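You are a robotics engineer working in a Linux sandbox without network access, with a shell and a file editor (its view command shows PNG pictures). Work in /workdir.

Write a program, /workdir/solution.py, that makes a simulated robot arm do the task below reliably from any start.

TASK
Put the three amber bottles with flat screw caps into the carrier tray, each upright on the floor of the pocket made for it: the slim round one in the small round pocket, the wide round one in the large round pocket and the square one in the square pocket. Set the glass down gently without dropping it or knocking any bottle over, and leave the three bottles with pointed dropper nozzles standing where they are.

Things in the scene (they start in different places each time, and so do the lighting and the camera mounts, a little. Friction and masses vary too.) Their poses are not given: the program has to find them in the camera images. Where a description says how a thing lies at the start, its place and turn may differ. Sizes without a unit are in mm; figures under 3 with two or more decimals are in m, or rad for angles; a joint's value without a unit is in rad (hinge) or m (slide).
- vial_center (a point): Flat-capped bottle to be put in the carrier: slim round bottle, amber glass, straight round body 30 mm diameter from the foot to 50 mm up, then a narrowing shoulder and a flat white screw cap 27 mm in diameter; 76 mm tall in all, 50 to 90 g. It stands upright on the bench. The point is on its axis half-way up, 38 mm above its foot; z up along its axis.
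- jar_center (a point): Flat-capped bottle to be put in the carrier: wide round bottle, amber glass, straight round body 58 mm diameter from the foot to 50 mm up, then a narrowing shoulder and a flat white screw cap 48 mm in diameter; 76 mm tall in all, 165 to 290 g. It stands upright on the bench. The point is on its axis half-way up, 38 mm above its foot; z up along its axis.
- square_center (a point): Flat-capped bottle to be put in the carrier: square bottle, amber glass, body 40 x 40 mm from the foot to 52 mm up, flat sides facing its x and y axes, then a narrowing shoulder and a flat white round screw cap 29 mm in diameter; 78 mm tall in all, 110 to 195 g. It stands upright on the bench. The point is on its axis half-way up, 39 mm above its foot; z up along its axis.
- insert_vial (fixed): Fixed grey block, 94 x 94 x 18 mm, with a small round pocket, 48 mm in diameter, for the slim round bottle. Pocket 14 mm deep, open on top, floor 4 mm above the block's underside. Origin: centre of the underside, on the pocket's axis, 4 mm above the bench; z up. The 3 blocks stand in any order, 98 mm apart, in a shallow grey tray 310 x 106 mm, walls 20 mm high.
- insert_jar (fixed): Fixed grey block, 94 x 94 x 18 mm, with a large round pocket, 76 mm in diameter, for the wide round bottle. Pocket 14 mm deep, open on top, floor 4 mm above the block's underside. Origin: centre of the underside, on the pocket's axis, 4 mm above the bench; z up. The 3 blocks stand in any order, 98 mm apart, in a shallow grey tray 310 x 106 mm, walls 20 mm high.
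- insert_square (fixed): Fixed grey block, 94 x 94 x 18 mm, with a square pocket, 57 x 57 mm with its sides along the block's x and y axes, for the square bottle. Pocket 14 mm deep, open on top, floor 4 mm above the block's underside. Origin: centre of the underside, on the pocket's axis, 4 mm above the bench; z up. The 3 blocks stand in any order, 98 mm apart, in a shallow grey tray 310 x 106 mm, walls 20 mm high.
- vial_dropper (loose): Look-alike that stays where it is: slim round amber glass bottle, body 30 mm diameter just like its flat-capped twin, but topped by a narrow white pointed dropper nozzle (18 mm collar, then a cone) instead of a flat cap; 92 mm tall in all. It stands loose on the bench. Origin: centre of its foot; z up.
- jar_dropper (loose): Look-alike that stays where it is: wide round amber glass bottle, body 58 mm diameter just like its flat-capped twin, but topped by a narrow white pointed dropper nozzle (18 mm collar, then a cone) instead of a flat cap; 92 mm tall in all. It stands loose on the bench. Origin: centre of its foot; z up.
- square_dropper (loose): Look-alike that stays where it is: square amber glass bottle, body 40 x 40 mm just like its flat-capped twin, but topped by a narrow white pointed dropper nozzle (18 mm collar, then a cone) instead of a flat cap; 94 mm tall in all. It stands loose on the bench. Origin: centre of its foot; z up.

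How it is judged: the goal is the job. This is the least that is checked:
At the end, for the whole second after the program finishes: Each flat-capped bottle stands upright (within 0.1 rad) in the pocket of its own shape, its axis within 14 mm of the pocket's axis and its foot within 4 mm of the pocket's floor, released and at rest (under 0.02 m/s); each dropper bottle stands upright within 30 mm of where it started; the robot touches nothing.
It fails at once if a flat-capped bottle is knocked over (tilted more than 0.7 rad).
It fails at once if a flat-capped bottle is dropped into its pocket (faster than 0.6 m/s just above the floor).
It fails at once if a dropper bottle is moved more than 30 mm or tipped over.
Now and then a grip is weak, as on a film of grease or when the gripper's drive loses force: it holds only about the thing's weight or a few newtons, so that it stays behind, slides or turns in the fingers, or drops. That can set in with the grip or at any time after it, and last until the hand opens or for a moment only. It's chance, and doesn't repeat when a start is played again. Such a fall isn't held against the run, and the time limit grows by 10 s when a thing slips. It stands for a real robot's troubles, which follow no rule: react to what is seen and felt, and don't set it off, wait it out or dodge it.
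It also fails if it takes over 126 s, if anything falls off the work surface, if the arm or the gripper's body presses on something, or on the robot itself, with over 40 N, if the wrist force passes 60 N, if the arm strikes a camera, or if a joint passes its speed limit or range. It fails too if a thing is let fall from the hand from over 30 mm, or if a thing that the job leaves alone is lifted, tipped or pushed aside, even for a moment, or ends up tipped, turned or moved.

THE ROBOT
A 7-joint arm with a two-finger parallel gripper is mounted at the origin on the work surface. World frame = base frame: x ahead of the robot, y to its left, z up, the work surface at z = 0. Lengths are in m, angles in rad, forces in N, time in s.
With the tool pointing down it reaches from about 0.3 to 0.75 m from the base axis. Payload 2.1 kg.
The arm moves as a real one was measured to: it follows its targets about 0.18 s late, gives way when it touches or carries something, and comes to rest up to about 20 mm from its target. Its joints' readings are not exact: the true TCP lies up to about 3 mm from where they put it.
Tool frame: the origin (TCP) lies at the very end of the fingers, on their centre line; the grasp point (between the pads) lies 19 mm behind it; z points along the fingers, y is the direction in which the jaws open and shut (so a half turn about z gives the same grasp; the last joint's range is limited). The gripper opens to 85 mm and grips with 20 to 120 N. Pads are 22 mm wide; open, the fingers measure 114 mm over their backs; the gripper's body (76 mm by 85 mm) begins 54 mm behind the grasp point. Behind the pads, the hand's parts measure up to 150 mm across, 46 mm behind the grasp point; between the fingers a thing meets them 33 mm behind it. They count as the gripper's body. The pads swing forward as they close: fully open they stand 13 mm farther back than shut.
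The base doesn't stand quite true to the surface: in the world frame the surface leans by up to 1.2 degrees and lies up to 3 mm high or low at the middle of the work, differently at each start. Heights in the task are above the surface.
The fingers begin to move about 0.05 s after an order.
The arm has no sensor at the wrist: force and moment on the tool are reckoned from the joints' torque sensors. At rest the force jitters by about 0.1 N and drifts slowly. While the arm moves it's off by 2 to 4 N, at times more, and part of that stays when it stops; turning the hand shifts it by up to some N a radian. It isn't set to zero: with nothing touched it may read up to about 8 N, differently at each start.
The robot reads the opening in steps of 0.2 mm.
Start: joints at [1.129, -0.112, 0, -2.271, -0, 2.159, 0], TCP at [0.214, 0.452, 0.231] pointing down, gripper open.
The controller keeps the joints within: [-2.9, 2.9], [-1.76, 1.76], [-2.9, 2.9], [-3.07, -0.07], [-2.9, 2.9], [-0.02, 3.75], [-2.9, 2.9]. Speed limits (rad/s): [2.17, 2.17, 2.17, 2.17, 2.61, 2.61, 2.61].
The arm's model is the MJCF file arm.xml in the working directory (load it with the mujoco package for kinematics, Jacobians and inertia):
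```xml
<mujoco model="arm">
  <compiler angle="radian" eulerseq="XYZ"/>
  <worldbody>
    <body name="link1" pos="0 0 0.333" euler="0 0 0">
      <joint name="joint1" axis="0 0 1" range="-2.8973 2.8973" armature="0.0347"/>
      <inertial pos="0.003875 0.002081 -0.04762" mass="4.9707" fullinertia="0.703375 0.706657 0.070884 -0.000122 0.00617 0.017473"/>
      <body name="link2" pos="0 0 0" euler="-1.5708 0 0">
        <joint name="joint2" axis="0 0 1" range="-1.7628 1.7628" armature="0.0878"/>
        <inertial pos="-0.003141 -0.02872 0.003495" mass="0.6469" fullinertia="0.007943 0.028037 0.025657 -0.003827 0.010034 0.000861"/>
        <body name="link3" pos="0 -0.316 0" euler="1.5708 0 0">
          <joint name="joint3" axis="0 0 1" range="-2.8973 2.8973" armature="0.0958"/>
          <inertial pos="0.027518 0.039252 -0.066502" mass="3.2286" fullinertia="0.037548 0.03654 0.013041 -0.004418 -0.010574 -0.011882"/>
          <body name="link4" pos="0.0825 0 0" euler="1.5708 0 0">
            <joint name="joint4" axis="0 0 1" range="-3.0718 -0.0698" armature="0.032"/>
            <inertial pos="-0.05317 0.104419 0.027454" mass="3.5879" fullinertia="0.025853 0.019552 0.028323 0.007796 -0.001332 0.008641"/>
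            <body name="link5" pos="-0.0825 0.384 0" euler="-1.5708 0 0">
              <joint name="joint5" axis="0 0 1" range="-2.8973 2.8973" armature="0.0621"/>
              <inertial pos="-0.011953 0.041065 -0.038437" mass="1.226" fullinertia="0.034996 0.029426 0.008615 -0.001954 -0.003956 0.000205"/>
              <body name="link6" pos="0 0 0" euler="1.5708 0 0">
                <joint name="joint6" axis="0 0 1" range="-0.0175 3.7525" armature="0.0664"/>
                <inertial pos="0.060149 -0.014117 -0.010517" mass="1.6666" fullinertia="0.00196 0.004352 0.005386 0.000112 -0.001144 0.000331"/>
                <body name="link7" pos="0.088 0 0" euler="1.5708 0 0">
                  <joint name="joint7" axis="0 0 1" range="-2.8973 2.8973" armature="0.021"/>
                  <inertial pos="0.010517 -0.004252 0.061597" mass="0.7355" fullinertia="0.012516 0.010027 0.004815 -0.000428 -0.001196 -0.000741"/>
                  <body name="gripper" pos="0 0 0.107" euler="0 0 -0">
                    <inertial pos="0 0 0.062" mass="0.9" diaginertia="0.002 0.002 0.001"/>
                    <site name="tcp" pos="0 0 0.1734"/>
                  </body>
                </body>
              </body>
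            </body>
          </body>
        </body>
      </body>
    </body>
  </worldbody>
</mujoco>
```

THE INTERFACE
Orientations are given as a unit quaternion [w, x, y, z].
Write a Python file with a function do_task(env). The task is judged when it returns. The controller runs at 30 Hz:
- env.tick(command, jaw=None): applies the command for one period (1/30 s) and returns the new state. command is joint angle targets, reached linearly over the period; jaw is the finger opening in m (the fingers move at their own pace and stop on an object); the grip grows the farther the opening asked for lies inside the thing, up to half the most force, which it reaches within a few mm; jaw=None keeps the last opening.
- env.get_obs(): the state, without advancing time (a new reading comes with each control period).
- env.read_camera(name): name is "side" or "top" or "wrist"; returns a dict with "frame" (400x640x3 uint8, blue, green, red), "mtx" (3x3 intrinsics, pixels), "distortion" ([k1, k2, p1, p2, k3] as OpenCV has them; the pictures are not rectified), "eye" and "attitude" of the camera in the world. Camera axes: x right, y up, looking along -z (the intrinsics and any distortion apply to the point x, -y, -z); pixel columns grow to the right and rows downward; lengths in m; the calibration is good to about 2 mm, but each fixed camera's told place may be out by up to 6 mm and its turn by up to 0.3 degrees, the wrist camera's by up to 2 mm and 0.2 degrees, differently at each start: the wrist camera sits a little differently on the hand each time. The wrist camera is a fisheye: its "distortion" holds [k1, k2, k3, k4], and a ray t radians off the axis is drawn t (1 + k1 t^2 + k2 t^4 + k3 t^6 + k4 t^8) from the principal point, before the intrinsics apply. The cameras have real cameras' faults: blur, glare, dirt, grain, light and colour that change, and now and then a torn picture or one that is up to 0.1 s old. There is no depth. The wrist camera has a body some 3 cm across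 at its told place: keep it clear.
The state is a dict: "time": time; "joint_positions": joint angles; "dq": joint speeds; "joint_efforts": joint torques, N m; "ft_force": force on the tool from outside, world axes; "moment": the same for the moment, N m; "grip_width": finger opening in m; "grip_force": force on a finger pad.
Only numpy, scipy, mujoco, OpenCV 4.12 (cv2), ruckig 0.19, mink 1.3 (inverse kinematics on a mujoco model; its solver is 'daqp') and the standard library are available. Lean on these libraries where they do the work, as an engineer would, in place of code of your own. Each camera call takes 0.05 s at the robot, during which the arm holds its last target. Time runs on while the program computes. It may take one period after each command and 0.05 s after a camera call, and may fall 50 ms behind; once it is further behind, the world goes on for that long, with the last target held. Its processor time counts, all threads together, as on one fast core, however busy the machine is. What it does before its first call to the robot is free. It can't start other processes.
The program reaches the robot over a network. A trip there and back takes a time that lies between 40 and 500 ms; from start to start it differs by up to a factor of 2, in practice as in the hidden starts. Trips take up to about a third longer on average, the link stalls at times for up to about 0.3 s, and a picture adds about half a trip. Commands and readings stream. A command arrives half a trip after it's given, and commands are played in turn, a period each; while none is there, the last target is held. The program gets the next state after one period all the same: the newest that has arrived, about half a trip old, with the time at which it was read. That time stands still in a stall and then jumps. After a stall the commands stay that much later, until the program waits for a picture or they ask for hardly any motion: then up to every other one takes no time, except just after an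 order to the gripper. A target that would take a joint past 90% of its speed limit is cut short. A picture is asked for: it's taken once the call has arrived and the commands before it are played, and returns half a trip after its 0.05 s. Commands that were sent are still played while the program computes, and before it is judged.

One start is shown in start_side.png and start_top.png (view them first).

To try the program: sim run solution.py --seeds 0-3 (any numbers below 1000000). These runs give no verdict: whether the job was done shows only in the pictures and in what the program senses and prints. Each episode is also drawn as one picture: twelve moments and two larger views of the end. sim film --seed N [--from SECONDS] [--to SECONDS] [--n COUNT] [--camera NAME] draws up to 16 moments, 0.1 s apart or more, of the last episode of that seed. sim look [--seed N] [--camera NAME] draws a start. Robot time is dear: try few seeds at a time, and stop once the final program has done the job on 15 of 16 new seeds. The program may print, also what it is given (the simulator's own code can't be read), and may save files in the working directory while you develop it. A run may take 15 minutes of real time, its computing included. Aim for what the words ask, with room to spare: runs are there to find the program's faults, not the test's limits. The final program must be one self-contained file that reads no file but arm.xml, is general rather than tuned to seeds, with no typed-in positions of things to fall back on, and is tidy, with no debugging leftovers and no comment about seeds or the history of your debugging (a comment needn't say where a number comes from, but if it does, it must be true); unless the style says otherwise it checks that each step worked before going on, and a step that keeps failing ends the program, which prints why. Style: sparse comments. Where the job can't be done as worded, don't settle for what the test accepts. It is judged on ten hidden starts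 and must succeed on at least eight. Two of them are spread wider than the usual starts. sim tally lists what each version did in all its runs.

View /workdir/start_side.png

View /workdir/start_top.png

```bash
cd /workdir; ls -la; sim --help; sim run --help; sim look --help; nproc; python -V
```

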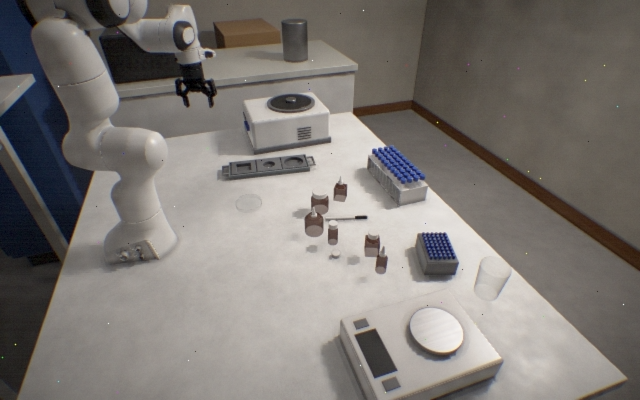

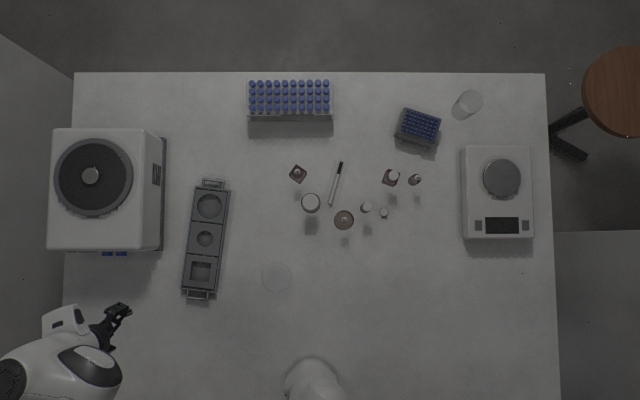

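```text
total 612
drwxr-xr-x  3 agent agent   4096 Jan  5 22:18 .
drwxr-xr-x 23 root  root    4096 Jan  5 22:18 ..
-rw-r--r--  1 agent agent   2535 Jan  1  1970 arm.xml
drwxr-xr-x  2 agent agent   4096 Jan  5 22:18 pics
-rw-r--r--  1 agent agent 327019 Jan  1  1970 start_side.png
-rw-r--r--  1 agent agent 278906 Jan  1  1970 start_top.png
usage: sim [-h] {run,look,film,tally} ...

positional arguments:
  {run,look,film,tally}

options:
  -h, --help            show this help message and exit
usage: sim run [-h] [--seeds SEEDS] [--film] program

positional arguments:
  program

options:
  -h, --help     show this help message and exit
  --seeds SEEDS
  --film
usage: sim look [-h] [--seed SEED] [--camera CAMERA]

options:
  -h, --help       show this help message and exit
  --seed SEED
  --camera CAMERA
4
Python 3.13.15
```

```bash
cd /workdir; mkdir -p data; cat > grab.py <<'E'
import numpy as np, pickle, cv2, time, os
def do_task(env):
    o=env.get_obs(); print(o)
    d={}
    for n in ['top','side','wrist']:
        d[n]=[]
        for i in range(3):
            d[n].append(env.read_camera(n)); print(n,env.get_obs()['time'])
        print({k:v for k,v in d[n][0].items() if k!='frame'})
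    pickle.dump(d,open('data/g_%d.pkl'%(abs(d['top'][0]['eye'][0])*1e6),'wb'))
E
time sim run grab.py --seeds 0-1; ls data pics; sim look --seed 2; sim look --seed 2 --camera wrist; sim tally
```

```text
seed 0: ran (3.54 s)
  peaks (forces smoothed over 0.04 s; joint_speed as a share of its limit): {'wrist_N': 0.05, 'joint_speed': 0.0}
  printed:
    {'time': 0.0, 'joint_positions': array([ 1.12899801e+00, -1.07415275e-01,  3.37194715e-06, -2.27070820e+00,
           -2.16170928e-07,  2.15927171e+00,  3.49523081e-06]), 'dq': array([-3.40631234e-03, -1.92862834e-03, -2.60595546e-03, -8.89738909e-05,
            1.70154559e-03,  6.33618162e-03,  3.95857237e-04]), 'joint_efforts': array([  0.53104082, -28.26059846,   0.40522186,  23.06592122,
             0.81600581,   2.13603148,  -0.14315238]), 'ft_force': array([ 2.09585721,  1.87185197, -2.99779444]), 'moment': array([ 0.22217529, -0.47417284, -0.14217927]), 'grip_force': 0.0, 'grip_width': 0.085481}
    top 0.1833
    top 0.4417
    top 0.6833
    {'mtx': array([[392.13,   0.  , 325.23],
           [  0.  , 391.63, 207.35],
           [  0.  ,   0.  ,   1.  ]]), 'distortion': array([-0.04974,  0.06047,  0.00043,  0.00074, -0.02034]), 'eye': array([ 0.4332256 , -0.05393419,  1.19501617]), 'attitude': array([-0.70385479, -0.03018687,  0.02405111,  0.70929453])}
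    side 0.9333
    side 1.1833
    side 1.4333
    {'mtx': array([[361.75833333,   0.        , 316.23333333],
           [  0.        , 361.30833333, 201.15      ],
           [  0.        ,   0.        ,   1.        ]]), 'distortion': array([-0.05518,  0.06231, -0.00017,  0.00153, -0.02112]), 'eye': array([ 0.2211635 , -0.91481113,  0.72682861]), 'attitude': array([ 0.87899125,  0.44749567, -0.07586129, -0.14617479])}
    wrist 1.6833
    wrist 1.925
    wrist 2.1667
    {'mtx': array([[419.3,   0. , 319.5],
           [  0. , 419. , 199.5],
           [  0. ,   0. ,   1. ]]), 'distortion': array([-0.012,  0.   ,  0.   ,  0.   ]), 'eye': array([0.19494916, 0.37015319, 0.37105715]), 'attitude': array([ 0.21624174, -0.03481038, -0.1548662 ,  0.96335051])}
seed 1: ran (3.04 s)
  peaks (forces smoothed over 0.04 s; joint_speed as a share of its limit): {'wrist_N': 0.04, 'joint_speed': 0.0}
  printed:
    {'time': 0.0, 'joint_positions': array([ 1.12900056e+00, -1.07409202e-01,  1.83013859e-05, -2.27070059e+00,
            5.60214208e-07,  2.15927922e+00, -1.07050282e-06]), 'dq': array([-2.84424862e-03, -7.47406910e-05,  4.10156785e-03,  2.77531570e-03,
            1.77744163e-03,  2.64364987e-03,  1.54654737e-03]), 'joint_efforts': array([  0.30766527, -26.84369877,   0.20177267,  24.26248269,
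             0.56469167,   3.15892066,  -0.16482402]), 'ft_force': array([-0.31700562, -3.32196454, -0.81450441]), 'moment': array([-0.13282928,  0.04053165, -0.15738459]), 'grip_force': 0.0, 'grip_width': 0.085481}
    top 0.15
    top 0.3333
    top 0.5333
    {'mtx': array([[392.13,   0.  , 325.23],
           [  0.  , 391.63, 207.35],
           [  0.  ,   0.  ,   1.  ]]), 'distortion': array([-0.04974,  0.06047,  0.00043,  0.00074, -0.02034]), 'eye': array([ 0.43542351, -0.0287265 ,  1.21485727]), 'attitude': array([-0.69949841, -0.02496501,  0.02476553,  0.71376845])}
    side 0.725
    side 0.9167
    side 1.1083
    {'mtx': array([[361.75833333,   0.        , 316.23333333],
           [  0.        , 361.30833333, 201.15      ],
           [  0.        ,   0.        ,   1.        ]]), 'distortion': array([-0.05518,  0.06231, -0.00017,  0.00153, -0.02112]), 'eye': array([ 0.23292177, -0.89151428,  0.75379578]), 'attitude': array([ 0.88233598,  0.43643061, -0.06047227, -0.16539238])}
    wrist 1.3
    wrist 1.5
    wrist 1.7
    {'mtx': array([[419.3,   0. , 319.5],
           [  0. , 419. , 199.5],
           [  0. ,   0. ,   1. ]]), 'distortion': array([-0.012,  0.   ,  0.   ,  0.   ]), 'eye': array([0.1949457 , 0.37015826, 0.37106169]), 'attitude': array([ 0.21623287, -0.03481076, -0.15486976,  0.96335192])}
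2 run
data:
g_433225.pkl
g_435423.pkl

pics:
picture: /workdir/pics/look_1.png
picture: /workdir/pics/look_2.png
version 1, grab.py: 2 runs, on seeds 0-1; peak wrist force 0 N, highest fall 0 mm, largest shift of a thing to be left alone 0 mm
The program as it stands hasn't run.

real	0m12.400s
user	0m0.036s
sys	0m0.000s
```

```bash
cd /workdir; for s in 3 4 5 6 7 8; do sim look --seed $s --camera top; done; python -c "
import cv2,numpy as np
ims=[cv2.imread(f'pics/look_{i}.png') for i in range(3,9)];print(ims[0].shape)
cv2.imwrite('m.png',np.vstack([np.hstack(ims[i:i+2]) for i in (0,2,4)]))"
```

View /workdir/pics/look_1.png

View /workdir/pics/look_2.png

View /workdir/m.png

```text
picture: /workdir/pics/look_3.png
picture: /workdir/pics/look_4.png
picture: /workdir/pics/look_5.png
picture: /workdir/pics/look_6.png
picture: /workdir/pics/look_7.png
picture: /workdir/pics/look_8.png
(400, 640, 3)
```

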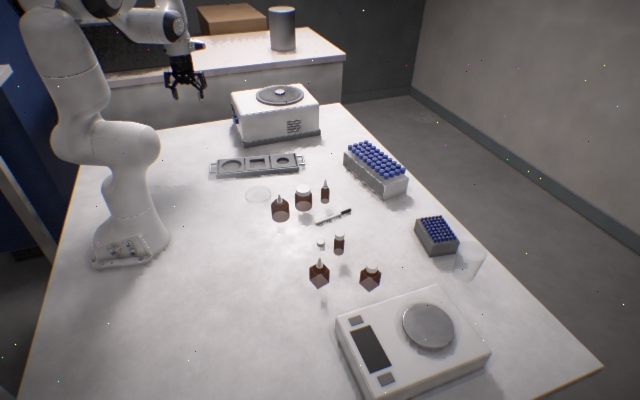

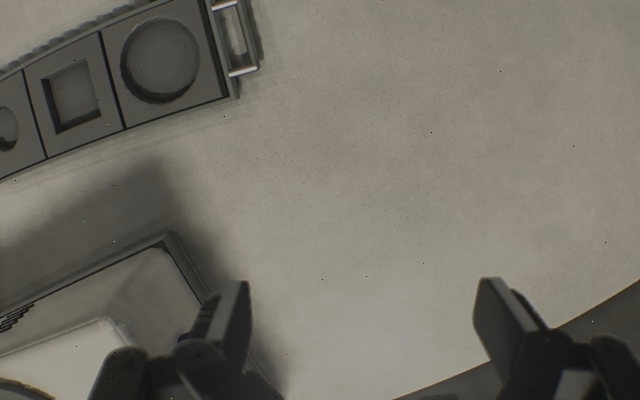

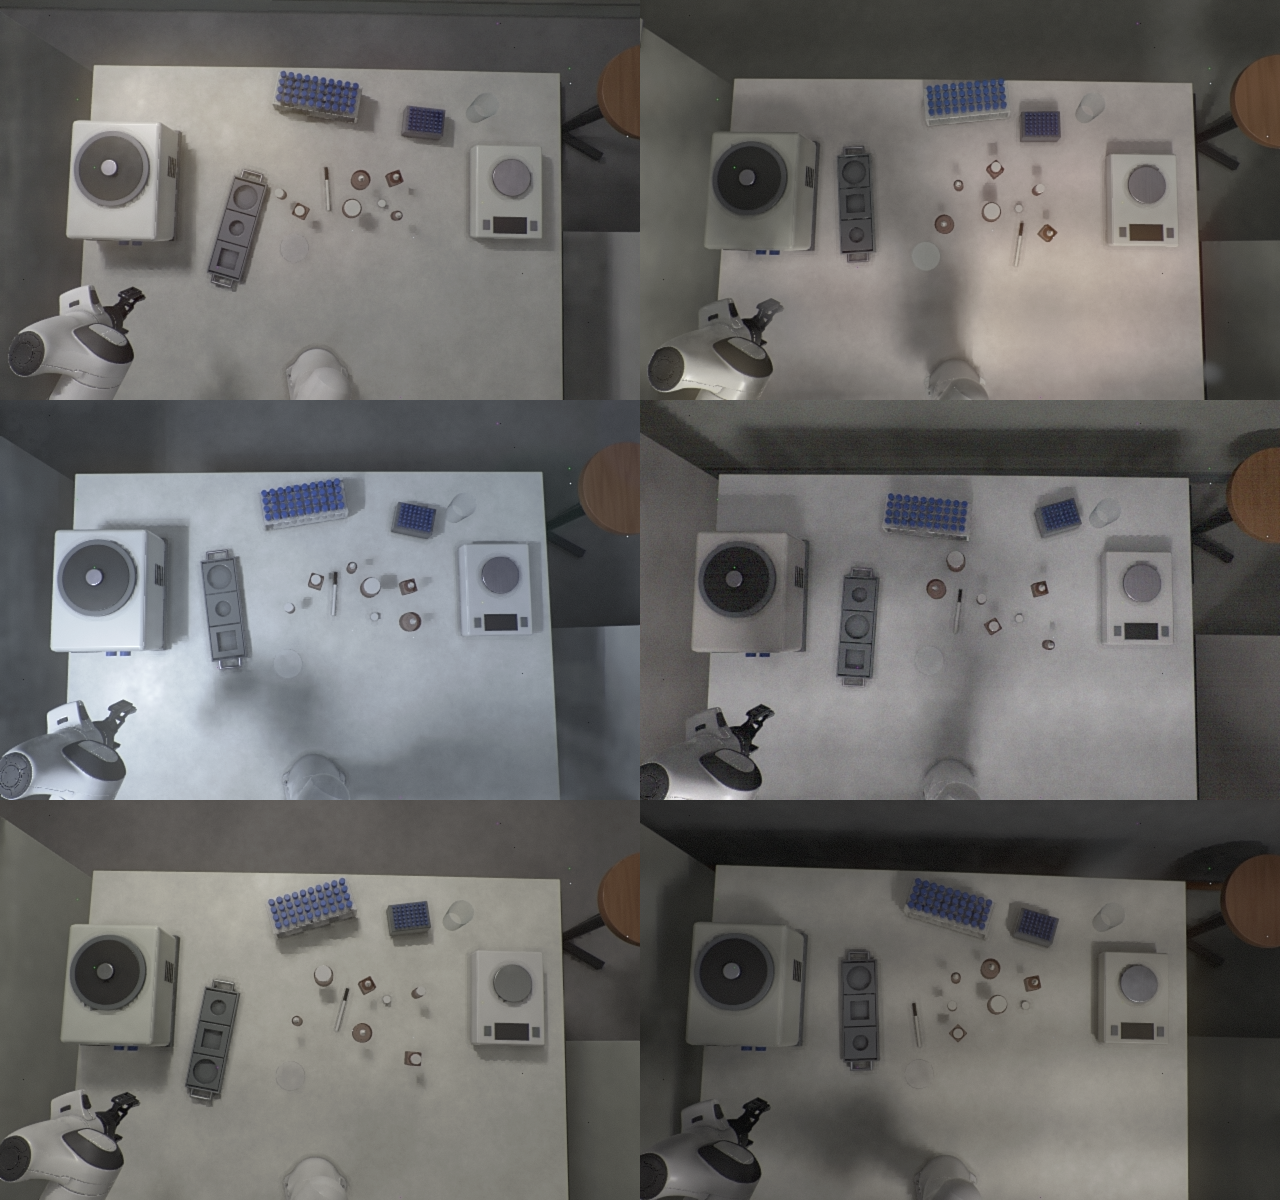

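```bash
cd /workdir; cat > t.py <<'E'
import pickle,numpy as np,mujoco,cv2
from scipy.spatial.transform import Rotation as Ro
np.set_printoptions(precision=4,suppress=True)
m=mujoco.MjModel.from_xml_path('arm.xml');d=mujoco.MjData(m)
d.qpos[:]=[1.129,-.107415,0,-2.270708,0,2.15927,0];mujoco.mj_forward(m,d)
p=d.site_xpos[0];R=d.site_xmat[0].reshape(3,3);print(p,R)
D=pickle.load(open('data/g_433225.pkl','rb'));w=D['wrist'][0]
print(R.T@(w['eye']-p));print(R.T@Ro.from_quat(w['attitude'],scalar_first=True).as_matrix())
ims=[]
for f in ['data/g_433225.pkl','data/g_435423.pkl']:
  D=pickle.load(open(f,'rb'))
  ims.append(np.hstack([cv2.resize(D[n][0]['frame'][130:310,170:450],None,fx=3,fy=3,interpolation=cv2.INTER_CUBIC) for n in ['top','side']]))
cv2.imwrite('m.png',np.vstack(ims))
E
python t.py
```

View /workdir/m.png

```text
[0.2136 0.4517 0.2293] [[ 0.4276  0.904  -0.0017]
 [ 0.904  -0.4276 -0.0036]
 [-0.004  -0.     -1.    ]]
[-0.0822  0.018  -0.1415]
[[-0.0002 -0.9483 -0.3173]
 [-1.      0.0002 -0.    ]
 [ 0.0001  0.3173 -0.9483]]
```

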